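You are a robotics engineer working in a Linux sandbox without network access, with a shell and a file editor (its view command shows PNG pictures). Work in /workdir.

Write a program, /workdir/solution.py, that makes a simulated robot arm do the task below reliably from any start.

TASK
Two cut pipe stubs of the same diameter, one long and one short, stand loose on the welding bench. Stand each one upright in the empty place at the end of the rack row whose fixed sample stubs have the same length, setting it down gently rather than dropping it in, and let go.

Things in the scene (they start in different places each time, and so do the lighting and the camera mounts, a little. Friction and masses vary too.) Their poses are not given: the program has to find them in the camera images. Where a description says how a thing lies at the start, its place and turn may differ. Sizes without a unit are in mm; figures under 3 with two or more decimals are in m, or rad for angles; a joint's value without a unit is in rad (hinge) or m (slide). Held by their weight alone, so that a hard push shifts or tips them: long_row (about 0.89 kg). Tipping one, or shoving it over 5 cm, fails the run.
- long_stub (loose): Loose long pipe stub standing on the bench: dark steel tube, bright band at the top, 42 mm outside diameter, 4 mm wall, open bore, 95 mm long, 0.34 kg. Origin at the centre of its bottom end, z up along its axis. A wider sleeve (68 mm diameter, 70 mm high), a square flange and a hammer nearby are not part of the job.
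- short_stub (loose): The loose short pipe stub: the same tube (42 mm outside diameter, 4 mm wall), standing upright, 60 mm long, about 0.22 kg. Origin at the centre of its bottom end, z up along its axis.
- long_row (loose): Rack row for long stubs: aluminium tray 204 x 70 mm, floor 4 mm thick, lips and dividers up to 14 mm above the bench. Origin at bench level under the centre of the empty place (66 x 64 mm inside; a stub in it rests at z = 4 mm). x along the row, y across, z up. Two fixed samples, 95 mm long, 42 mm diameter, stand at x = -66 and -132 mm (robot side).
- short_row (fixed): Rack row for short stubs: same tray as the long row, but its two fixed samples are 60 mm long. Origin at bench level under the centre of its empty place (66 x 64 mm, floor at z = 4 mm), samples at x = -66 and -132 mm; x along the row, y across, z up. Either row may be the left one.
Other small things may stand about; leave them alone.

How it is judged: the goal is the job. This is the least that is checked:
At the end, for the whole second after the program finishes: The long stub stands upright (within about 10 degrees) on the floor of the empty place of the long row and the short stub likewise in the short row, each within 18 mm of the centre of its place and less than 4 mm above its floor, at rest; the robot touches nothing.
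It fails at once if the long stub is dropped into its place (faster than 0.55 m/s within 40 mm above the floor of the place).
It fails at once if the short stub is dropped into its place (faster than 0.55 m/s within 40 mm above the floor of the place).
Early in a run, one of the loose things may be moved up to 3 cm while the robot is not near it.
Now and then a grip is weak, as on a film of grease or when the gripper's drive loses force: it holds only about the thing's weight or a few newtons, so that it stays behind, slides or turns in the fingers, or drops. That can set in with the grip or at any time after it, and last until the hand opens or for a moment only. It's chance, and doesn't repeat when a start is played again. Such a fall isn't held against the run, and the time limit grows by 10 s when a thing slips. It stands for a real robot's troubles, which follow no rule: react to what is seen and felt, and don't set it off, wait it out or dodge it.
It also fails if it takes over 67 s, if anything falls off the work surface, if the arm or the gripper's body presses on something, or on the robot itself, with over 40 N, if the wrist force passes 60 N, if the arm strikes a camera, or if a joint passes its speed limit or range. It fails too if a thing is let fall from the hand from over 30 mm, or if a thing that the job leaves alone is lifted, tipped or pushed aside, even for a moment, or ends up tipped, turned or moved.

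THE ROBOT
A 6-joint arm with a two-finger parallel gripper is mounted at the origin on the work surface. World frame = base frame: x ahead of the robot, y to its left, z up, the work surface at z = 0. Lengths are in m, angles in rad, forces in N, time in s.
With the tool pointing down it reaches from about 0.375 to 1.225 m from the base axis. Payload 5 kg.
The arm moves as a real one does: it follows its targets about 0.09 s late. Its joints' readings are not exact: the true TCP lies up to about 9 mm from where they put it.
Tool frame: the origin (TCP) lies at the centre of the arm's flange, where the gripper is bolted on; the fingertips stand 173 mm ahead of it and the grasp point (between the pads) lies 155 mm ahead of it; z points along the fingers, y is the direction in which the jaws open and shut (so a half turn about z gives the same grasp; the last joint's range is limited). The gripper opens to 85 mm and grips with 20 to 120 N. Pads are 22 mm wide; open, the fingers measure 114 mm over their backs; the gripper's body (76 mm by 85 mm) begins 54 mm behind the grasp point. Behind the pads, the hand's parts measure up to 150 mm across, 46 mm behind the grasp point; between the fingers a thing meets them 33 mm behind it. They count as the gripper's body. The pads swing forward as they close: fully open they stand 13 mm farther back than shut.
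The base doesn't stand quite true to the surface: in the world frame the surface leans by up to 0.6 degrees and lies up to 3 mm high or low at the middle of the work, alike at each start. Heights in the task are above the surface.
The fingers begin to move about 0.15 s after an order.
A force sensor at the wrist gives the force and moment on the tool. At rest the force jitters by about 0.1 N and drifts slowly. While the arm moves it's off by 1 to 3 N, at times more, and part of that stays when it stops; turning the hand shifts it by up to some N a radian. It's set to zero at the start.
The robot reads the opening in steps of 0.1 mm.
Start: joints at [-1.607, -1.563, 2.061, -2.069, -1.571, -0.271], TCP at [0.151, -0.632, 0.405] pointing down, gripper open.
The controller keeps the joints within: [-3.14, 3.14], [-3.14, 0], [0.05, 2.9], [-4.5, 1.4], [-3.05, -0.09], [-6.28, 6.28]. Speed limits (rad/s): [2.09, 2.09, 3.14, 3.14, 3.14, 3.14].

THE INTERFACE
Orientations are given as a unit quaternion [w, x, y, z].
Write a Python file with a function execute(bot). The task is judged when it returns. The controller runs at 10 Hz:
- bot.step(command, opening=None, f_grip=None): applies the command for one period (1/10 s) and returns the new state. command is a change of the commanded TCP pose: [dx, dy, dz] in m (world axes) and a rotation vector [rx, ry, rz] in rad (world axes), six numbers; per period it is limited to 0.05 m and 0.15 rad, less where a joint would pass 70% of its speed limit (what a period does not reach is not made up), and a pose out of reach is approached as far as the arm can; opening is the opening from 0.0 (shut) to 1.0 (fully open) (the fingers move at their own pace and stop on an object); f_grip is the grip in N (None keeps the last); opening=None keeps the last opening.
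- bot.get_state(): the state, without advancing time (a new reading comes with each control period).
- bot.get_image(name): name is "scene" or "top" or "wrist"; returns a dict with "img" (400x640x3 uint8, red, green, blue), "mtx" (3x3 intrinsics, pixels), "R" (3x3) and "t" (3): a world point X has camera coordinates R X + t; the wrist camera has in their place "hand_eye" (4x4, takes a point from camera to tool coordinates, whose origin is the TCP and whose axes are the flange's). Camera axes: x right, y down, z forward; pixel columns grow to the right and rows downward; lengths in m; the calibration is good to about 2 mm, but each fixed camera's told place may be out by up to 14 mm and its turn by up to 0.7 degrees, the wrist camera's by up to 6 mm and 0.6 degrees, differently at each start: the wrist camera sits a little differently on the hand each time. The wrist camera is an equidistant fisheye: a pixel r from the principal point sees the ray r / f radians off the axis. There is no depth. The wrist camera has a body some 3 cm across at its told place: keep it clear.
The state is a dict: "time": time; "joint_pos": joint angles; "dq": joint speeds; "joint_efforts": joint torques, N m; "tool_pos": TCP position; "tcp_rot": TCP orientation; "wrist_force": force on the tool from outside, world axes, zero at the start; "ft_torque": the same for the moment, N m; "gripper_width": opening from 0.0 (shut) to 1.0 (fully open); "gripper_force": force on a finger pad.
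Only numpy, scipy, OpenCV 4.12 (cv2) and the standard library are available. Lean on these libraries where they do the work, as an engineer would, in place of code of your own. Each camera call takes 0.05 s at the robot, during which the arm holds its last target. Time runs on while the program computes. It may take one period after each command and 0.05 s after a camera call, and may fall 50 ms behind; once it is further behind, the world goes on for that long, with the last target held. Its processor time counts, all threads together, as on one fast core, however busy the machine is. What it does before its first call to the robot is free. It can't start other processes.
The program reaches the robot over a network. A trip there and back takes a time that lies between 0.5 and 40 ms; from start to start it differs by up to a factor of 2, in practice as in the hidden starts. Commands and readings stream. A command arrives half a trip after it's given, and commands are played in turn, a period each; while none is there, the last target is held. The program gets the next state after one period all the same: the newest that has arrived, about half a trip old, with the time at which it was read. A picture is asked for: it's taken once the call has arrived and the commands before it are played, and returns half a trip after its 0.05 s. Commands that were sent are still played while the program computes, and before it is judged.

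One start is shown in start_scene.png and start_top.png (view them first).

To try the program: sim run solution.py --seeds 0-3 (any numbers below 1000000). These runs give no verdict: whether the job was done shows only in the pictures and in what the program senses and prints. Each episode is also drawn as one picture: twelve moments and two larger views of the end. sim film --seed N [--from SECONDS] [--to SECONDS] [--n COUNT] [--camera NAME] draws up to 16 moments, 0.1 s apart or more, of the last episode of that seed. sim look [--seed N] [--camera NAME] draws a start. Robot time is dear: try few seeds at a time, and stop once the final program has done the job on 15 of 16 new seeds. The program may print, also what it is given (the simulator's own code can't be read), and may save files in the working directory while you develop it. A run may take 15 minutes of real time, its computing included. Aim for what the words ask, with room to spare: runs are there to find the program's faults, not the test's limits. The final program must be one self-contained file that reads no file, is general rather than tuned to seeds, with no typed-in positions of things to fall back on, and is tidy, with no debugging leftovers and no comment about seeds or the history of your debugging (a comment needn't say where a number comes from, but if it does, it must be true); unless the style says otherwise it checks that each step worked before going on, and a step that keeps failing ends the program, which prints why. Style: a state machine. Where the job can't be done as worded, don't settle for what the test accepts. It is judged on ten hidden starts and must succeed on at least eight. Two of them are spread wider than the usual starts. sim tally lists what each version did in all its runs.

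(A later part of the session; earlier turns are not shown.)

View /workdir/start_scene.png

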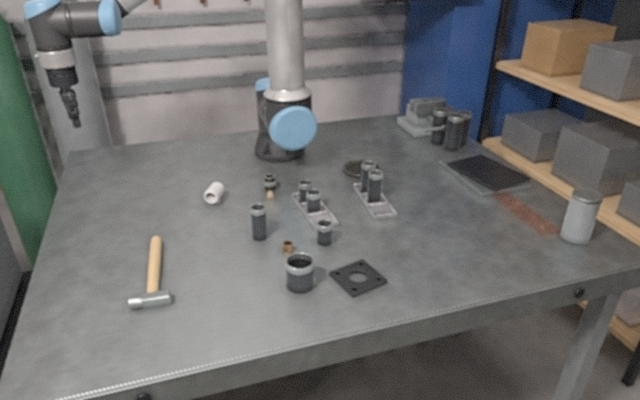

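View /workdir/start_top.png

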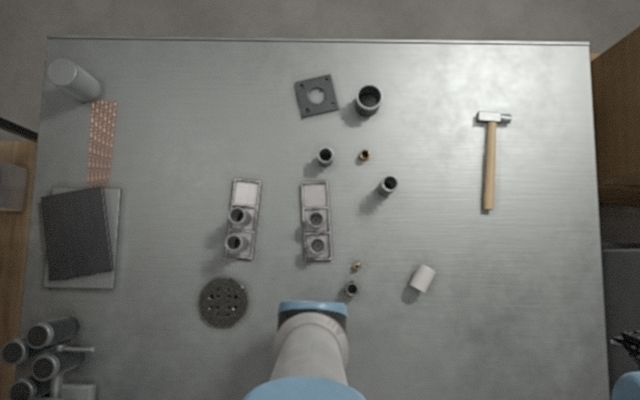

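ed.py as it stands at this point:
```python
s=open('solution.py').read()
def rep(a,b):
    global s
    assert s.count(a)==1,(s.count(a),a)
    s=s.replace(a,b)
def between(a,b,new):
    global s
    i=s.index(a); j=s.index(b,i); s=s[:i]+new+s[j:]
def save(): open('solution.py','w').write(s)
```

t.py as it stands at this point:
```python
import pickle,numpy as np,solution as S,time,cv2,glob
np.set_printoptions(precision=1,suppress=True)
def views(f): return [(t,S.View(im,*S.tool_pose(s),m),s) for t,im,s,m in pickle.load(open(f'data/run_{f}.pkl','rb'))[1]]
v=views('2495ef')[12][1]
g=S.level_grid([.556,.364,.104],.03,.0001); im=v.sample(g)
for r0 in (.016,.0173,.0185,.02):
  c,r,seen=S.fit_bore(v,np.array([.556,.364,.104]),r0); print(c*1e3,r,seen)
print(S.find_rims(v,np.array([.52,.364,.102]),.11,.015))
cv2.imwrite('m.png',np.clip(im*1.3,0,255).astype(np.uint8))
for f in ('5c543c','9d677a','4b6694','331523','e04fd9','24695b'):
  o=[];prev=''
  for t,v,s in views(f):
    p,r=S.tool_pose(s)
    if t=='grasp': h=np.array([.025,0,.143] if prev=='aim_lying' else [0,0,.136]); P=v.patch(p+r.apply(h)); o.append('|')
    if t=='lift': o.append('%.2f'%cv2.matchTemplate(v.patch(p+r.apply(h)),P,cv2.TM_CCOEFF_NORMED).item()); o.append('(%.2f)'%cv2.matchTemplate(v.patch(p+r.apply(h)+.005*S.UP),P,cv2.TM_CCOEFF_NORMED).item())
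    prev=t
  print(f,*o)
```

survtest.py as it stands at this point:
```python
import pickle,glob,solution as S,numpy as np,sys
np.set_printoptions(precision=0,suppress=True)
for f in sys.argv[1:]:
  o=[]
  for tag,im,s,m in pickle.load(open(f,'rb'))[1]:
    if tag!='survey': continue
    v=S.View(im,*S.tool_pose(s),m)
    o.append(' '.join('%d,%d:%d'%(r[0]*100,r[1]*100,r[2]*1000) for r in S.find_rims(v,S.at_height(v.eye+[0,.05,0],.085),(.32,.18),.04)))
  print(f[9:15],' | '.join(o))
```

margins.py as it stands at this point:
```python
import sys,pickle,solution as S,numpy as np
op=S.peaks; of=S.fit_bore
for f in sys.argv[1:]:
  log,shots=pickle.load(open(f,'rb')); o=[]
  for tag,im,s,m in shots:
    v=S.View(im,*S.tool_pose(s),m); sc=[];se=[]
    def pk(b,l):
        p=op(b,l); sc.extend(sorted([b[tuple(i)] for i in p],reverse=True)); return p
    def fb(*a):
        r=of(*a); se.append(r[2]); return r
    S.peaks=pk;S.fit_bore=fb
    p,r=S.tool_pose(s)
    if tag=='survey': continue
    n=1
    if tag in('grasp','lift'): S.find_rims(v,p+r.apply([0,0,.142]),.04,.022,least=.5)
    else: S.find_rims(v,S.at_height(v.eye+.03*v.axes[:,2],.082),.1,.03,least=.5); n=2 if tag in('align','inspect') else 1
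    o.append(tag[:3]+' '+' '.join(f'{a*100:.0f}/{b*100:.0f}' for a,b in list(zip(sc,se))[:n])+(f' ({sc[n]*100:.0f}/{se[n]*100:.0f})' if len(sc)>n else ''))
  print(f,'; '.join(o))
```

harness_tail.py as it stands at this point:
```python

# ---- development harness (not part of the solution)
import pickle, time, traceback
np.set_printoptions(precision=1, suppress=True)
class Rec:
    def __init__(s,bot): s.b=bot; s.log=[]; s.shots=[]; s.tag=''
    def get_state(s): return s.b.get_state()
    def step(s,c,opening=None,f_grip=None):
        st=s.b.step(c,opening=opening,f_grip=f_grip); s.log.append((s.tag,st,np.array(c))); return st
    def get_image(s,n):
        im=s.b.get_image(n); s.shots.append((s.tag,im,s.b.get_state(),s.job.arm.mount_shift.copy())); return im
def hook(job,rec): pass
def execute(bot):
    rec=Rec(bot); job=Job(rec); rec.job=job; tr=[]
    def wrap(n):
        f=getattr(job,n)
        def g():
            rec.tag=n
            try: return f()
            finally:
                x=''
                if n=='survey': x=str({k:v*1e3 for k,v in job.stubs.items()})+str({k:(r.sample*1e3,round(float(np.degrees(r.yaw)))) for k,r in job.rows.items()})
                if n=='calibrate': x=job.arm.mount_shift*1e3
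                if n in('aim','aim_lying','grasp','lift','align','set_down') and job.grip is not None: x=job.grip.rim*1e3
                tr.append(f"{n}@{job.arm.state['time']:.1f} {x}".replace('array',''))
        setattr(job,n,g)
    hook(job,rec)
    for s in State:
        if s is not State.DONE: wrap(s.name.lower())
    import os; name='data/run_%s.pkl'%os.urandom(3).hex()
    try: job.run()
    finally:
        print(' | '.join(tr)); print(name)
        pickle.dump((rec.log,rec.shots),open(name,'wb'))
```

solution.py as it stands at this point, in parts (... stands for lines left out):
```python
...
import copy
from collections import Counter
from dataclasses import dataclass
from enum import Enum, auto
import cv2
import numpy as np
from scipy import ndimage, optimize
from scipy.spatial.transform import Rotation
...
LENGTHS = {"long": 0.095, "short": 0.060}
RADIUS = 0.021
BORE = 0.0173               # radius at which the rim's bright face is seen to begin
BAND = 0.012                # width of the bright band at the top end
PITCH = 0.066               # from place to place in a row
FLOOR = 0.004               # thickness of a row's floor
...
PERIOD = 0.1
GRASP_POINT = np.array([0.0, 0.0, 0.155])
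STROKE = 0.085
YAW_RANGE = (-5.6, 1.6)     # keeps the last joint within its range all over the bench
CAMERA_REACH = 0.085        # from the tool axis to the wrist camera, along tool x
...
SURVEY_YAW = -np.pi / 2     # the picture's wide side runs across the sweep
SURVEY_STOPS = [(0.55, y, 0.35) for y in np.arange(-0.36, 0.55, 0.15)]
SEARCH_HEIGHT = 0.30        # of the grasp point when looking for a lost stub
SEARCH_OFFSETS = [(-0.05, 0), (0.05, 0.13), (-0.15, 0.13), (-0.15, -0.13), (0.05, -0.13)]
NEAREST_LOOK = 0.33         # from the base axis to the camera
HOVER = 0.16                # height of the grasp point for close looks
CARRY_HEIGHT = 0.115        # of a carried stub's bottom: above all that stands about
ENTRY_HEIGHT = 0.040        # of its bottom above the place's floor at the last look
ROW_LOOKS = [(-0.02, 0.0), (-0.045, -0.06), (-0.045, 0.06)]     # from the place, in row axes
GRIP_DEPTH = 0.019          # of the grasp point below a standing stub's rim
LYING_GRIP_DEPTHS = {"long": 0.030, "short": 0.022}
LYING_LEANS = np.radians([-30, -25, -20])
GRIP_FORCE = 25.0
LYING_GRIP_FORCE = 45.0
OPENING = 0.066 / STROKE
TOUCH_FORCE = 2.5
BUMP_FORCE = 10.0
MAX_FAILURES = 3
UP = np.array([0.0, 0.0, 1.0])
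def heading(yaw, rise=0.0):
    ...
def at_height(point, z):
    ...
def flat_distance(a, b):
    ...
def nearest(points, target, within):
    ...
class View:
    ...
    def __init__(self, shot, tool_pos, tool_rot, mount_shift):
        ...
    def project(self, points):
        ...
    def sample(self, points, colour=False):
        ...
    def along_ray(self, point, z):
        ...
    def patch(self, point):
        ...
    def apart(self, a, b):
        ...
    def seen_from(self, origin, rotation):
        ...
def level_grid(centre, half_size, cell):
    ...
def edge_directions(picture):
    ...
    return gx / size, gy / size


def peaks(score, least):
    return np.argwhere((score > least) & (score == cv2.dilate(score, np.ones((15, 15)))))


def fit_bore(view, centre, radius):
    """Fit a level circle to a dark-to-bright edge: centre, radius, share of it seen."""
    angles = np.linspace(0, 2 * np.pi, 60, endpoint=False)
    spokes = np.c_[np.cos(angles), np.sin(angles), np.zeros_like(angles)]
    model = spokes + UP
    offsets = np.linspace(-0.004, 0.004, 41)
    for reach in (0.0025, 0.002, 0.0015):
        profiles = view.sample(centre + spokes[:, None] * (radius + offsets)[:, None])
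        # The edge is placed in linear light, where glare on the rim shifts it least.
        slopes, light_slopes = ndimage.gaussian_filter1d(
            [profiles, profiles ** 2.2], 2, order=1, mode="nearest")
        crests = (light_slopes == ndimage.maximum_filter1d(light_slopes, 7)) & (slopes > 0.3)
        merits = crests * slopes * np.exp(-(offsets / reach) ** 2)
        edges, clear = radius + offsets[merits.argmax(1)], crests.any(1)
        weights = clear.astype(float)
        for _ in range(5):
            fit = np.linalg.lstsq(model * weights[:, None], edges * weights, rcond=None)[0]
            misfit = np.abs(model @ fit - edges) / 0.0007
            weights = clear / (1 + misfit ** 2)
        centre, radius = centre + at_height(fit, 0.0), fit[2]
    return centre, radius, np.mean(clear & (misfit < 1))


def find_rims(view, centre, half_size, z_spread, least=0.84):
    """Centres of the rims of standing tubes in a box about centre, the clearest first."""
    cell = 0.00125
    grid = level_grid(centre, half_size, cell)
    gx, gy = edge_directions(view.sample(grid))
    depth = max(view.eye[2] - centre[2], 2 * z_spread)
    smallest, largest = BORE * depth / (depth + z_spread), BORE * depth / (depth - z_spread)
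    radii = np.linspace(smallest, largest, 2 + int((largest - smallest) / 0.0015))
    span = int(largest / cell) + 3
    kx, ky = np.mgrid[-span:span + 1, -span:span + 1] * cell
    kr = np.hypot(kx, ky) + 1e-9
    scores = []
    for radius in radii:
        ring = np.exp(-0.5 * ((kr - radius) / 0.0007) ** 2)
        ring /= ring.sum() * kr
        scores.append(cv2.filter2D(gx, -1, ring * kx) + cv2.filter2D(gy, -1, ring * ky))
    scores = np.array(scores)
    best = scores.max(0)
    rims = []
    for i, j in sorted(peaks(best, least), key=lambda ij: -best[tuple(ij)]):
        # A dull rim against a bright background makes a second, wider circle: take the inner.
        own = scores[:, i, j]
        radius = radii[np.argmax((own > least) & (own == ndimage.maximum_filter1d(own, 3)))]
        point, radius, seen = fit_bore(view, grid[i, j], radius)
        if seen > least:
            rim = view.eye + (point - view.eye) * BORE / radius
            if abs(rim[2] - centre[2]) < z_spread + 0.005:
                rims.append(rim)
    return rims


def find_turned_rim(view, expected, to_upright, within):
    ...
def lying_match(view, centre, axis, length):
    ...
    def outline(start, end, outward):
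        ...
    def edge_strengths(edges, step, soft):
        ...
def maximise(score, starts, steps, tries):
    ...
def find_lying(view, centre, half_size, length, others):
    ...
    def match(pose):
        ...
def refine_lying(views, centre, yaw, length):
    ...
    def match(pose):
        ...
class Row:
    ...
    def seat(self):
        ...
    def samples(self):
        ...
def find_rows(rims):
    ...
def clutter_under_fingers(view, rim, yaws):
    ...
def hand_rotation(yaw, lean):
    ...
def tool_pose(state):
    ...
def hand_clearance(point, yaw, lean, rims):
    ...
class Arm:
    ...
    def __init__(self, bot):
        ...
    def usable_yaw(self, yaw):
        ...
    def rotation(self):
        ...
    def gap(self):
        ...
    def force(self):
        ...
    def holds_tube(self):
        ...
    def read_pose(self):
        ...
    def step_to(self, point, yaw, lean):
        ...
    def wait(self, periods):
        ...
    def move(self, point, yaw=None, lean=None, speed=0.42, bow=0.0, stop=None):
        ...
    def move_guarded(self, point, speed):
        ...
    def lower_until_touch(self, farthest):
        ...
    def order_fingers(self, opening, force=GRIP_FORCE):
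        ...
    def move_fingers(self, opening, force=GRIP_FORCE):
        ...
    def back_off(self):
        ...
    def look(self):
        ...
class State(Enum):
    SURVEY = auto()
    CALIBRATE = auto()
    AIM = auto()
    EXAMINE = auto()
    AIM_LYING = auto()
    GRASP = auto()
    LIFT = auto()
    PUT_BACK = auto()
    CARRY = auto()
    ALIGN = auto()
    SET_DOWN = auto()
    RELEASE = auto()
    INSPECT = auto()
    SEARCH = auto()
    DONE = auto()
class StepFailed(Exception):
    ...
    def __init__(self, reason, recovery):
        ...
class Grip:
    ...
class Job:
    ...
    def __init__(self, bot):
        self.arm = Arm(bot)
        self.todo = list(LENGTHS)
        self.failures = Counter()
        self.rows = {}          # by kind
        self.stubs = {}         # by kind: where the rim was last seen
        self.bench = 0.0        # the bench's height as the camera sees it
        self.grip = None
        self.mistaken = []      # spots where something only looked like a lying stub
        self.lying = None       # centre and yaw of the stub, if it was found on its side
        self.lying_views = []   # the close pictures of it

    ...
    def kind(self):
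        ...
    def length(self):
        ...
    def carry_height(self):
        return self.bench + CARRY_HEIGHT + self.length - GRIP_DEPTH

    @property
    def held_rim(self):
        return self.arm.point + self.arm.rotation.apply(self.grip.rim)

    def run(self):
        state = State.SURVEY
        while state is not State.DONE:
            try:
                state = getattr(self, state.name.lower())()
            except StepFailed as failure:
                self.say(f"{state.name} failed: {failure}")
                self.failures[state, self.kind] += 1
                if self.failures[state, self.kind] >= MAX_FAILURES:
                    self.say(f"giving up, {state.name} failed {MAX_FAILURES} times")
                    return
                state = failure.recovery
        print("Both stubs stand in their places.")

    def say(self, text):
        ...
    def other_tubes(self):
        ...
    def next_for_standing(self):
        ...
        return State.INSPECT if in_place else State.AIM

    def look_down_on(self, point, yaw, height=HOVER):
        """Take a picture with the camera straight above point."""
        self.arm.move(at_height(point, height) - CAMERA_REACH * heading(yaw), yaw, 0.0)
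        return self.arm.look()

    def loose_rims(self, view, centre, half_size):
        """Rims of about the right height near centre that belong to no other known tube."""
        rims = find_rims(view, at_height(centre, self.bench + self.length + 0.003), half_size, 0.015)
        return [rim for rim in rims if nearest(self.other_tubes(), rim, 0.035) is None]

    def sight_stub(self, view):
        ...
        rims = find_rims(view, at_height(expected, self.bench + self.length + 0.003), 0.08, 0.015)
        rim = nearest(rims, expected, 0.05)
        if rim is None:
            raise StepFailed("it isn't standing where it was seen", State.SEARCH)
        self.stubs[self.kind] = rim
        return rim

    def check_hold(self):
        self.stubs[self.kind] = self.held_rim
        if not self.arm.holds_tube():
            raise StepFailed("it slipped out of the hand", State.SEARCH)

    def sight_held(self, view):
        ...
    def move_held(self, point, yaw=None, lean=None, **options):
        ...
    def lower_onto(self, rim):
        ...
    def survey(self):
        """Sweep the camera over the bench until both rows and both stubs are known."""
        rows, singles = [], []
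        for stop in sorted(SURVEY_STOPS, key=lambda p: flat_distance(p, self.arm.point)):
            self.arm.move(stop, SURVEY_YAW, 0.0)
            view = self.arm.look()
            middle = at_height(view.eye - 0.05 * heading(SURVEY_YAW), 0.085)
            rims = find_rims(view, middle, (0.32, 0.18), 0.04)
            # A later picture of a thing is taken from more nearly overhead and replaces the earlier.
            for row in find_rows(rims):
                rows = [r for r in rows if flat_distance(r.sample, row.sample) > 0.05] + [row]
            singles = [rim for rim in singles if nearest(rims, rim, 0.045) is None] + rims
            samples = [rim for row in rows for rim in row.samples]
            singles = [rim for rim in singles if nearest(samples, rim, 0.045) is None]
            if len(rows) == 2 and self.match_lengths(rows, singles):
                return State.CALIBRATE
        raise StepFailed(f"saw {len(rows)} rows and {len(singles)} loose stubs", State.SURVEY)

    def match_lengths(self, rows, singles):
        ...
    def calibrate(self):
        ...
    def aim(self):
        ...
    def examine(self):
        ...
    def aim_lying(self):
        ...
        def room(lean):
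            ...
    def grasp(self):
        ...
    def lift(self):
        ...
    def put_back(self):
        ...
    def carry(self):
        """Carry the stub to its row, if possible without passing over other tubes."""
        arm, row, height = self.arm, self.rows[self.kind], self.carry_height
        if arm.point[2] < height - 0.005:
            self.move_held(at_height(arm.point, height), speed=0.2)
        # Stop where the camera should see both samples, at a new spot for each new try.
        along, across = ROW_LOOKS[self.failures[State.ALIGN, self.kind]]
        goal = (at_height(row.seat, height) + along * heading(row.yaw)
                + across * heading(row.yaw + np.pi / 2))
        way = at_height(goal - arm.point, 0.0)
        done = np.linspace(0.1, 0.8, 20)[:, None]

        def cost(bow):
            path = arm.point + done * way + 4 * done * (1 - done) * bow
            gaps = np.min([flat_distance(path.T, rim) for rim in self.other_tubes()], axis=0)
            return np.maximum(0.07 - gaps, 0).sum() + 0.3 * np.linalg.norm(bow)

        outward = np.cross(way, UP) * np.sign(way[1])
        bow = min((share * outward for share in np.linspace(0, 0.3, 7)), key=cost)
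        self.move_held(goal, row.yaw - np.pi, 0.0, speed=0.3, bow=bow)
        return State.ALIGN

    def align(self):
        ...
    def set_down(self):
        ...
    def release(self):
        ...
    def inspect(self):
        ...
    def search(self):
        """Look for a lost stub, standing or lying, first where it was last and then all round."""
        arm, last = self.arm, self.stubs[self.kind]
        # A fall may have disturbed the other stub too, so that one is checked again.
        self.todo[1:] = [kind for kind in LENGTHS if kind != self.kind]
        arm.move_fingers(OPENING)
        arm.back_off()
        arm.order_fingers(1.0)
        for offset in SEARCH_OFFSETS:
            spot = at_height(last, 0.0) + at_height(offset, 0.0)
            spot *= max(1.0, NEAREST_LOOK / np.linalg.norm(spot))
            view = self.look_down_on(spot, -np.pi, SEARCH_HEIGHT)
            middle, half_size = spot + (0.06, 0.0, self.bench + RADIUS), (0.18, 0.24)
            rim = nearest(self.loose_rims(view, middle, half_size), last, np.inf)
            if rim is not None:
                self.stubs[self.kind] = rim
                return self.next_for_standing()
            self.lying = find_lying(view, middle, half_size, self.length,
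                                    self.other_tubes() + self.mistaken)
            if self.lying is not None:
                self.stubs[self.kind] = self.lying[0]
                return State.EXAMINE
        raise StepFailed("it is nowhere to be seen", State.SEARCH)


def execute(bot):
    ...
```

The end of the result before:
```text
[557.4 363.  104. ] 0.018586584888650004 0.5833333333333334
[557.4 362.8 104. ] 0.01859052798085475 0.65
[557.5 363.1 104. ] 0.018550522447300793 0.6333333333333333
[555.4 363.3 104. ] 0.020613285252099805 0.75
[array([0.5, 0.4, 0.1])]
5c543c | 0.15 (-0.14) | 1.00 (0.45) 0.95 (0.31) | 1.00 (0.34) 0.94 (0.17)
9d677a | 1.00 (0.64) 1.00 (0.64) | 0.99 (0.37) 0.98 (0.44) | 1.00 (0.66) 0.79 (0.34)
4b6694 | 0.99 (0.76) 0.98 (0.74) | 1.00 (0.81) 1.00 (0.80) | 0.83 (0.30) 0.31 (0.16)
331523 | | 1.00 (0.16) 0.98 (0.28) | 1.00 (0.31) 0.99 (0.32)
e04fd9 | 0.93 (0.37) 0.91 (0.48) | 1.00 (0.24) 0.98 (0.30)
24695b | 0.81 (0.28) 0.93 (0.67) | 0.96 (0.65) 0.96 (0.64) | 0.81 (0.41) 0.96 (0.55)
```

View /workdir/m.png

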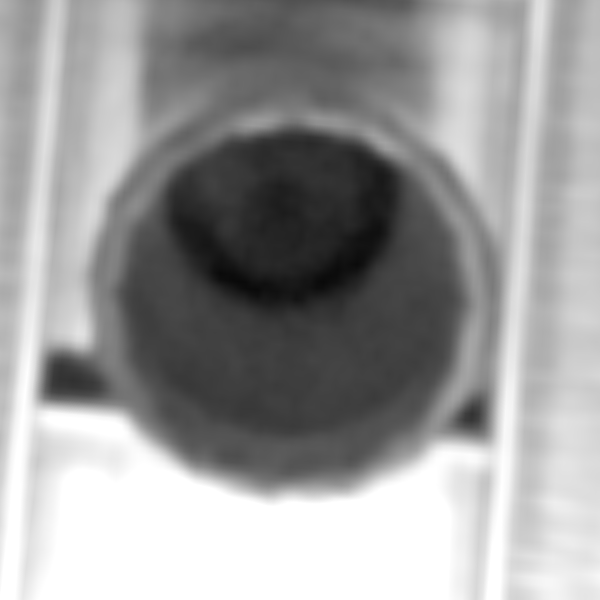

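```bash
cd /workdir; python3 - <<'E'
from ed import *
between("def fit_bore","def find_rims",'''def fit_bore(view, centre, radius):
    """Fit a level circle to the edge of a dark bore: centre, radius, share of it seen."""
    angles = np.linspace(0, 2 * np.pi, 60, endpoint=False)
    spokes = np.c_[np.cos(angles), np.sin(angles), np.zeros_like(angles)]
    model = spokes + UP     # takes a circle (x, y, radius) to its distance along each spoke
    step = 0.0002
    radii = radius + np.arange(-0.007, 0.012, step)
    profiles = view.sample(centre + spokes[:, None] * radii[:, None])
    # Edges are placed in linear light, where glare on the rim shifts them least.
    slopes, light_slopes = ndimage.gaussian_filter1d(
        [profiles, profiles ** 2.2], 2, order=1, mode="nearest")
    is_edge = (light_slopes == ndimage.maximum_filter1d(light_slopes, 7)) & (slopes > 0.3)
    closest = ndimage.distance_transform_edt(~is_edge, sampling=(1000, 1), return_indices=True)[1][1]
    each = np.arange(len(spokes))

    def edges_near(distances):
        """The nearest edge on each spoke, and how well (0 to 1) it agrees."""
        index = np.clip(np.rint((distances - radii[0]) / step).astype(int), 0, len(radii) - 1)
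        edges = radii[closest[each, index]]
        return edges, np.exp(-((edges - distances) / 0.0008) ** 2)

    # The rim's outer edge votes too, which keeps it from being taken for the inner one.
    circles = 0.0005 * np.mgrid[-4:5, -4:5, -8:5].reshape(3, -1).T + radius * UP
    votes = (edges_near(circles @ model.T)[1]
             + 0.3 * edges_near(circles * (1, 1, RADIUS / BORE) @ model.T)[1])
    circle = circles[votes.sum(1).argmax()]
    for _ in range(3):
        edges, weights = edges_near(model @ circle)
        circle = np.linalg.lstsq(model * weights[:, None], edges * weights, rcond=None)[0]
    return centre + at_height(circle, 0.0), circle[2], np.mean(weights > 0.45)


''')
between("        # A dull rim against","            rim = view.eye",'''        point, radius, seen = fit_bore(view, grid[i, j], radii[scores[:, i, j].argmax()])
        if seen > 0.6 and best[i, j] + 0.2 * seen > least + 0.2:
''')
rep('''        """Take a picture with the camera straight above point."""
        self.arm.move(at_height(point, height) - CAMERA_REACH * heading(yaw), yaw, 0.0)
''','''        """Take a picture from straight above point; on a new try, from a little to one side."""
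        aside = RETRY_SHIFTS[self.tries] * heading(yaw + np.pi / 2)
        self.arm.move(at_height(point, height) + aside - CAMERA_REACH * heading(yaw), yaw, 0.0)
''')
rep("ROW_LOOKS[self.failures[State.ALIGN, self.kind]]","ROW_LOOKS[self.tries]")
rep("GRIP_DEPTH = 0.019 ","RETRY_SHIFTS = [0.0, 0.03, -0.03]\nGRIP_DEPTH = 0.019 ")
rep("        self.failures = Counter()\n","        self.state = State.SURVEY\n        self.failures = Counter()\n")
between("    def run(self):","    def say",'''    @property
    def tries(self):
        """How often the present state has failed with the present stub."""
        return self.failures[self.state, self.kind]

    def run(self):
        while self.state is not State.DONE:
            try:
                self.state = getattr(self, self.state.name.lower())()
            except StepFailed as failure:
                self.say(f"{self.state.name} failed: {failure}")
                self.failures[self.state, self.kind] += 1
                if self.tries >= MAX_FAILURES:
                    self.say(f"giving up, {self.state.name} failed {MAX_FAILURES} times")
                    return
                self.state = failure.recovery
        print("Both stubs stand in their places.")

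''')
save()
E
python3 t.py | head -5; time python3 survtest.py data/run_*; python3 margins.py data/run_{2495ef,e04fd9,b22bca,4b6694,0aa40d}.pkl
cat > held.py <<'E'
import pickle,numpy as np,solution as S,sys
np.set_printoptions(precision=1,suppress=True)
for f in sys.argv[1:]:
  o=[];prev=''
  for t,im,s,m in pickle.load(open(f,'rb'))[1]:
    p,r=S.tool_pose(s); v=S.View(im,p,r,m)
    if t=='aim': h=[0,0,.136]; ul=0
    if t=='aim_lying': h=[.026,0,.143]; ul=np.radians(60)
    if t in('grasp','lift','align','set_down'):
        q=S.find_turned_rim(v,p+r.apply(h),S.hand_rotation(r.as_euler('ZYX')[0],ul)*r.inv(),.015)
        o.append(t[0]+('-' if q is None else '%.0f,%.0f'%tuple((r.inv().apply(q-p)*1e3-[0,0,155])[::2])))
  print(f[9:15],*o)
E
python3 held.py data/run_*
```

```text
[556.1 363.3 104. ] 0.01749927546419202 0.7166666666666667
[556.2 363.3 104. ] 0.017505966004126548 0.7166666666666667
[556.2 363.3 104. ] 0.01750668898166609 0.7166666666666667
[556.1 363.3 104. ] 0.017499275464192006 0.7166666666666667
[array([0.6, 0.4, 0.1]), array([0.5, 0.4, 0.1])]
09ec08 39,-24:95 | 39,-25:97 47,-15:57 | 47,-15:61 59,5:95 52,6:95 | 53,5:96 59,5:95 | 53,25:56 60,24:57
0aa40d 47,-33:99 | 42,-18:62 46,-31:100 | 42,-18:62 | 41,10:62 48,10:63 | 40,31:96 47,31:98 48,10:67 42,10:66
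214537 46,-29:62 | 46,-29:61 | 60,0:100 | 44,13:98 51,12:103 61,1:101 | 45,31:61 52,31:64 51,12:102 44,13:99
24695b 56,-26:62 | 66,-17:100 56,-26:65 | 66,-17:102 | 58,18:63 51,19:61 | 52,19:69 58,18:69 | 45,37:104 52,36:103
2495ef 59,-35:64 | 44,-15:96 59,-35:63 | 45,-15:98 | 51,16:60 57,17:62 | 58,17:67 51,16:63 55,36:98 | 55,36:101 48,36:99
280f71 65,-26:99 43,-36:59 | 43,-36:64 65,-26:100 |  | 42,15:60 35,16:60 | 38,32:97 45,31:100 42,15:62 35,16:58
331523 54,-37:59 | 54,-37:62 | 57,-3:94 | 47,17:54 40,18:55 57,-3:96 | 42,31:88 36,32:88 40,17:59 47,17:61
4b6694 53,-36:102 | 50,-13:62 | 50,-13:62 |  | 53,22:102 47,23:98 52,37:62 46,37:58
5c543c 58,-34:62 | 58,-34:64 | 53,-7:96 | 53,-7:100 | 34,22:99 41,23:99 | 34,22:101 41,22:100 45,39:58 39,39:58
9d677a 59,-35:64 | 44,-15:96 59,-35:64 | 45,-15:98 | 51,16:61 57,17:62 | 58,17:67 51,16:63 55,36:99 | 55,36:101 48,36:100
a72aca 57,-30:103 | 52,-15:63 57,-30:104 | 52,-15:65 | 36,19:96 43,19:102 | 36,19:98 43,18:101 46,38:61
b22bca 64,-22:59 | 64,-22:63 | 64,-22:65 50,-3:93 44,8:55 | 51,8:62 50,-3:96 44,8:59 | 51,8:64 45,8:60 43,26:95 50,27:96
cbe4b8 59,-35:64 | 44,-15:96 59,-35:63 | 45,-15:97 | 51,16:60 57,17:61 | 58,17:66 51,16:63 55,36:99 | 55,36:101 48,36:99
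cdab91 54,-37:59 | 54,-37:62 | 57,-3:94 | 47,17:54 40,18:54 57,-3:95 | 42,31:88 36,32:89 40,17:59 47,17:61
d3ccd2 54,-37:59 | 54,-37:61 | 57,-3:94 | 47,17:54 40,18:55 57,-3:96 | 42,31:88 36,32:88 40,17:60 47,17:61
e04fd9 48,-33:95 | 49,-34:95 68,-12:56 | 68,-13:60 | 48,14:97 54,13:98 | 44,29:57 48,14:98 54,13:99 51,30:58
data/run_2495ef.pkl cal 96/95 (88/83); cal 94/90 (63/62); aim 96/87 (63/67); gra 96/100 (62/67); lif 96/100 (61/73); lif 96/100 (57/53); ali 97/100 94/72 (67/53); ali 96/92 77/65 (68/62); ali 96/97 67/48 (61/65)
data/run_e04fd9.pkl cal 94/95 (57/55); cal 91/97; aim 95/97; gra 92/90 (60/62); lif 93/88 (62/62); lif 92/98 (51/70); ali 97/97 97/93 (65/52); set 94/93 (70/63); ins 95/100 94/95 (62/48); aim 98/95 (65/58); gra 94/92 (52/60); lif 94/92 (59/67); lif 93/87 (63/58); ali 97/95 95/100 (65/38); set 94/95 (68/53); ins 98/100 97/97 (71/65)
data/run_b22bca.pkl cal 96/95 (63/60); cal 95/90 (69/45); aim 95/92 (76/50); gra 93/93; lif 93/90; lif 92/93; sea 97/100 (59/38); exa 68/63 (67/100); aim 67/77 (60/53); aim 92/93 (79/72); aim 67/73 (60/60)
data/run_4b6694.pkl cal 98/100 (75/63); cal 97/100 (63/42); aim 97/100 (59/48); gra 96/100 (61/77); lif 97/100 (59/70); lif 96/100 (62/63); ali 98/100 97/100 (60/55); set 96/97 (76/68); ins 98/98 97/95 (67/53); aim 94/100 (82/65); sea 87/62 (81/67); aim 96/100 (81/75); gra 96/100 (68/65); lif 96/100 (71/63); lif 96/100; sea 62/45 (59/32); exa 71/60 (67/48); aim 69/60 (60/57); gra 62/60 (56/35); lif 61/52 (56/40); lif 58/58; ali 96/100 95/100 (57/58); set 93/97 (56/48); ins 97/100 94/98 (71/58); ins 97/95 97/97 (67/57)
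data/run_0aa40d.pkl cal 96/93 (79/62); cal 95/93 (60/57); aim 98/93 (61/53); gra 96/98 (62/73); lif 96/100 (62/58); lif 96/97 (63/53); ali 98/100 97/100 (62/52); set 96/97 (66/57); ins 98/88 97/100 (62/62); aim 96/97 (81/73); gra 90/97 (54/57); lif 91/100 (56/63); lif 90/98 (55/57); ali 97/98 96/100 (68/53); set 93/98 (72/93); ins 96/100 96/95 (65/60)
09ec08 g0,-17 l0,-17 l-0,-17 a0,-17 s0,-17 g1,-18 l1,-18 l1,-18 a1,-18 s1,-18
0aa40d g0,-18 l0,-18 l0,-18 a-0,-18 s-0,-18 g-1,-16 l-1,-16 l-1,-16 a-1,-16 s-1,-16
214537 g1,-19 l1,-19 l1,-19 a0,-19 s1,-19 g3,-20 l3,-21 l3,-20 a0,-18 s0,-18
24695b g-1,-14 l-1,-14 l-1,-14 a-1,-14 s2,-17 g0,-18 l0,-17 l0,-17 g20,-10 l20,-10 l20,-10 a20,-10 s22,-15
2495ef g2,-19 l2,-19 l2,-20 a2,-19 a2,-19 a1,-19
280f71 g2,-19 l2,-19 l2,-19 a0,-16 s0,-17 g2,-18 l2,-18 l2,-18 a1,-16 s1,-16
331523 g3,-19 g32,-11 l32,-11 l32,-12 a31,-11 s33,-15 g4,-21 l4,-21 l4,-21 a1,-19 s1,-19
4b6694 g3,-19 l3,-19 l3,-19 a1,-16 s1,-16 g3,-19 l3,-19 l3,-19 g- l20,-11 l20,-11 a19,-9 s21,-13
5c543c g0,-18 l2,-7 g1,-18 l1,-18 l0,-18 a0,-18 s0,-18 g1,-19 l1,-19 l1,-19 a0,-18 s1,-19
9d677a g2,-20 l2,-20 l2,-20 g28,-14 l28,-14 l28,-14 a29,-14 a29,-14 s28,-13 g2,-19 l2,-19 l2,-19 a2,-19 s2,-19
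a72aca g0,-20 l- l- l- l- l- l- g1,-20 l- l- l- l- l- l-
b22bca g2,-3 l2,-3 l2,-3
cbe4b8
cdab91
d3ccd2
e04fd9 g-0,-17 l-0,-17 l-1,-16 a1,-18 s1,-18 g4,-20 l4,-21 l5,-21 a1,-18 s1,-18

real	0m12.059s
user	0m12.161s
sys	0m0.349s
```

```bash
cd /workdir; python3 - <<'E'
from ed import *
rep("ROW_LOOKS[self.tries]","ROW_LOOKS[self.failures[State.ALIGN, self.kind]]")
rep("(0.32, 0.18), 0.04)","(0.32, 0.18), 0.04, least=0.88)")
between("    def loose_rims","    def check_hold",'''    def loose_rims(self, view, centre, half_size, **options):
        """Rims of about the stub's height near centre that belong to no other known tube."""
        middle = at_height(centre, self.bench + self.length + FLOOR / 2)
        return [rim for rim in find_rims(view, middle, half_size, 0.015, **options)
                if nearest(self.other_tubes(), rim, 0.03) is None]

    def sight_stub(self, view):
        """Update the standing stub's rim from a close picture."""
        expected = self.stubs[self.kind]
        rim = nearest(self.loose_rims(view, expected, 0.08), expected, 0.05)
        if rim is None:
            raise StepFailed("it isn't standing where it was seen", State.SEARCH)
        self.stubs[self.kind] = rim
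        return rim

''')
rep("self.loose_rims(view, middle, half_size)","self.loose_rims(view, middle, half_size, least=0.87)")
save()
E
cat > hook_drop.py <<'E'
def hook(job,rec):
    """Test only: open the fingers once on the way."""
    import os,random; rnd=random.Random(os.urandom(8)); kind=rnd.choice(KINDS); tag=rnd.choice(TAGS); at=rnd.randint(*{'carry':(4,12),'lift':(8,14),'align':(3,8)}[tag]); n=[0]; st=rec.step
    def step(c,opening=None,f_grip=None):
        if rec.tag==tag and job.kind==kind:
            n[0]+=1
            if n[0]==at: opening=0.6; print('TEST DROP',kind,tag,at)
        return st(c,opening=opening,f_grip=f_grip)
    rec.step=step
E
sed -i "s/if n in('aim','aim_lying','grasp','lift','align','set_down')/if n in('aim_lying','lift','set_down')/" harness_tail.py
t(){ (cat solution.py harness_tail.py hook_drop.py; echo "KINDS=$1;TAGS=['$2']") > dev.py; sim run dev.py --seeds $3; }
t "['long']" carry 14; t "['long']" lift 16;  t "['long','short']" align 17; t "['long','short']" carry 18-19
```

```text
seed 14: ran (42.4 s, 1.81 s of it while the program computed)
  peaks (forces smoothed over 0.04 s; joint_speed as a share of its limit): {'wrist_N': 5.29, 'joint_speed': 0.49}
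  printed:
    TEST DROP long carry 11
     14.8 s, long stub: CARRY failed: it slipped out of the hand
     20.4 s, long stub: AIM_LYING failed: there is no room for the hand
     29.0 s, long stub: AIM_LYING failed: there is no room for the hand
     41.1 s, long stub: AIM_LYING failed: the band is at the other end
     41.1 s, long stub: giving up, AIM_LYING failed 3 times
    survey@5.9 {'long': ([503.5, -39. ,  96.3]), 'short': ([ 647.5, -226.6,   66.1])}{'long': (([503.8, 274. ,  97.6]), 5), 'short': (([518.3,  86.7,  64.9]), 4)} | calibrate@9.0 [ 1.8 -2.5  0. ] | aim@11.0  | grasp@11.5  | lift@13.4 [  1.4   0.2 -19.3] | carry@14.8  | search@16.1  | examine@17.3  | aim_lying@20.4 [  1.4   0.2 -19.3] | search@24.6  | examine@25.8  | aim_lying@29.0 [  1.4   0.2 -19.3] | search@33.2  | examine@34.4  | aim_lying@41.1 [  1.4   0.2 -19.3]
    data/run_68252d.pkl
seed 14 drawn, picture: /workdir/pics/film_22_14.png
1 run
seed 16: ran (48.43 s, 0.32 s of it while the program computed)
  peaks (forces smoothed over 0.04 s; joint_speed as a share of its limit): {'wrist_N': 17.66, 'joint_speed': 0.45}
  printed:
    TEST DROP long lift 12
     13.4 s, long stub: LIFT failed: it slipped out of the hand
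     19.2 s, long stub: LIFT failed: it slides in the fingers
     32.5 s, long stub: placed, 0.5 mm off the place's centre, rim +3.0 mm
     47.1 s, short stub: placed, 0.3 mm off the place's centre, rim +1.8 mm
    Both stubs stand in their places.
    survey@5.8 {'long': ([698.2, -15.2, 102.3]), 'short': ([ 594.8, -365.1,   67.8])}{'long': (([437.4, 322.1,  99.3]), -3), 'short': (([433. , 145.6,  65.7]), 5)} | calibrate@9.1 [ 2.7 -0.6  0. ] | aim@11.4  | grasp@11.9  | lift@13.4 [  1.3  -0.5 -17.9] | search@15.1  | aim@18.0  | grasp@18.5  | lift@19.2 [ 1.1 -0.4 -6.7] | put_back@20.8  | aim@23.1  | grasp@23.6  | lift@25.5 [  1.1  -0.4 -17.9] | carry@27.2  | align@28.4  | set_down@30.8 [  1.1  -0.4 -18.5] | release@32.0  | inspect@32.5  | aim@37.1  | grasp@37.6  | lift@39.4 [  1.2  -0.5 -16. ] | carry@41.5  | align@42.8  | set_down@45.3 [  0.5  -0.3 -15.9] | release@46.7  | inspect@47.1 
    data/run_348b49.pkl
seed 16 drawn, picture: /workdir/pics/film_23_16.png
1 run
seed 17: ran (53.39 s, 2.34 s of it while the program computed)
  peaks (forces smoothed over 0.04 s; joint_speed as a share of its limit): {'wrist_N': 17.95, 'joint_speed': 0.47}
  printed:
     21.3 s, long stub: placed, 0.7 mm off the place's centre, rim -2.9 mm
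     26.3 s, short stub: LIFT failed: it slides in the fingers
    TEST DROP short align 4
     37.6 s, short stub: ALIGN failed: it slipped out of the hand
     41.8 s, short stub: AIM_LYING failed: there is no room for the hand
     46.8 s, short stub: AIM_LYING failed: there is no room for the hand
     51.9 s, short stub: AIM_LYING failed: there is no room for the hand
     51.9 s, short stub: giving up, AIM_LYING failed 3 times
    survey@6.0 {'long': ([ 441.8, -187. ,  103.3]), 'short': ([ 524.3, -162.2,   67.2])}{'long': (([570.8, 142.2, 109.1]), -3), 'short': (([507. , 313.1,  65. ]), 1)} | calibrate@9.4 [-4.3 -1.2  0. ] | aim@11.5  | grasp@12.0  | lift@13.9 [ -1.2  -0.3 -15.4] | carry@15.5  | align@16.8  | set_down@19.6 [ -0.7  -0.6 -16. ] | release@20.9  | inspect@21.3  | aim@25.1  | grasp@25.6  | lift@26.3 [ 0.5 -0.4 -4.2] | put_back@29.9  | aim@32.7  | grasp@33.2  | lift@35.1 [  5.1  -1.  -21.8] | carry@37.0  | align@37.6  | search@39.3  | examine@40.6  | aim_lying@41.8 [  5.1  -0.9 -22.1] | search@44.4  | examine@45.6  | aim_lying@46.8 [  5.1  -0.9 -22.1] | search@49.4  | examine@50.7  | aim_lying@51.9 [  5.1  -0.9 -22.1]
    data/run_eaa82a.pkl
seed 17 drawn, picture: /workdir/pics/film_24_17.png
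1 run
seed 18: ran (78.03 s, 1.4 s of it while the program computed)
  peaks (forces smoothed over 0.04 s; joint_speed as a share of its limit): {'wrist_N': 18.81, 'joint_speed': 0.48}
  printed:
     12.6 s, long stub: LIFT failed: it slides in the fingers
     28.0 s, long stub: placed, 0.9 mm off the place's centre, rim +0.8 mm
    TEST DROP short carry 12
     35.2 s, short stub: ALIGN failed: it slipped out of the hand
     46.4 s, short stub: LIFT failed: it slides in the fingers
     75.6 s, short stub: placed, 2.1 mm off the place's centre, rim -1.2 mm
     76.7 s, long stub: placed, 0.7 mm off the place's centre, rim +1.4 mm
    Both stubs stand in their places.
    survey@5.9 {'long': ([ 625.3, -163.5,  104.2]), 'short': ([522.9, -78.1,  66.2])}{'long': (([493.6, 353.9, 103.7]), -9), 'short': (([444.5, 169.7,  67.1]), 1)} | calibrate@9.2 [ 2.8 -2.7  0. ] | aim@11.3  | grasp@11.8  | lift@12.6 [-0.  -0.4 -7.1] | put_back@16.1  | aim@18.1  | grasp@18.6  | lift@20.5 [  1.4  -0.3 -18.9] | carry@22.6  | align@23.9  | set_down@26.3 [  0.3  -0.  -17.9] | release@27.5  | inspect@28.0  | aim@31.4  | grasp@31.9  | lift@33.8 [  1.9  -0.4 -19.4] | carry@35.0  | align@35.2  | search@36.7  | examine@39.7  | aim_lying@45.2 [ 18.1  -0.  -12.3] | grasp@45.7  | lift@46.4 [ 18.1  -0.  -12.3] | put_back@49.7  | search@53.2  | examine@54.3  | aim_lying@61.7 [19.1 -0.  -9.8] | grasp@62.2  | lift@64.2 [17.  -0.1 -6.5] | carry@66.8  | align@69.2  | set_down@72.0 [18.2 -0.3 -8.2] | release@74.0  | inspect@75.6  | inspect@76.7 
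    data/run_86ea6d.pkl
seed 19: stopped at 67.00 s: out of time (67.0 s, 2.54 s of it while the program computed)
  peaks (forces smoothed over 0.04 s; joint_speed as a share of its limit): {'wrist_N': 10.38, 'joint_speed': 0.49}
  printed:
     20.5 s, long stub: placed, 2.0 mm off the place's centre, rim +0.2 mm
    TEST DROP short carry 9
     27.4 s, short stub: ALIGN failed: it slipped out of the hand
     36.6 s, short stub: LIFT failed: it slides in the fingers
     43.8 s, short stub: AIM failed: it isn't standing where it was seen
     46.8 s, short stub: EXAMINE failed: it isn't lying where it seemed to
     53.2 s, short stub: AIM_LYING failed: there is no room for the hand
     58.2 s, short stub: AIM failed: it isn't standing where it was seen
     63.8 s, short stub: AIM_LYING failed: there is no room for the hand
    survey@4.8 {'long': ([ 591.3, -275.6,   99.6]), 'short': ([ 691.6, -109.4,   59.5])}{'long': (([495.4, 194. ,  95.3]), -8), 'short': (([531.1,   7.7,  66.6]), 0)} | calibrate@8.2 [0.6 1.1 0. ] | aim@10.6  | grasp@11.1  | lift@13.0 [ -0.6  -0.5 -15.8] | carry@15.0  | align@16.3  | set_down@18.8 [ -1.   -0.4 -15.2] | release@20.0  | inspect@20.5  | aim@23.9  | grasp@24.4  | lift@26.3 [  1.1  -0.3 -17.2] | carry@27.2  | align@27.4  | search@28.9  | examine@30.2  | aim_lying@35.4 [ 19.7   0.  -10. ] | grasp@35.9  | lift@36.6 [ 19.7   0.  -10. ] | put_back@39.9  | search@42.7  | aim@43.8  | search@45.5  | examine@46.8  | search@48.6  | examine@51.2  | aim_lying@53.2 [ 19.7   0.  -10. ] | search@57.1  | aim@58.2  | search@60.0  | examine@62.6  | aim_lying@63.8 [ 19.7   0.  -10. ] | search@67.0 
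    data/run_2ef838.pkl
seed 18 drawn, picture: /workdir/pics/film_26_18.png
seed 19 drawn, picture: /workdir/pics/film_26_19.png
2 run
```

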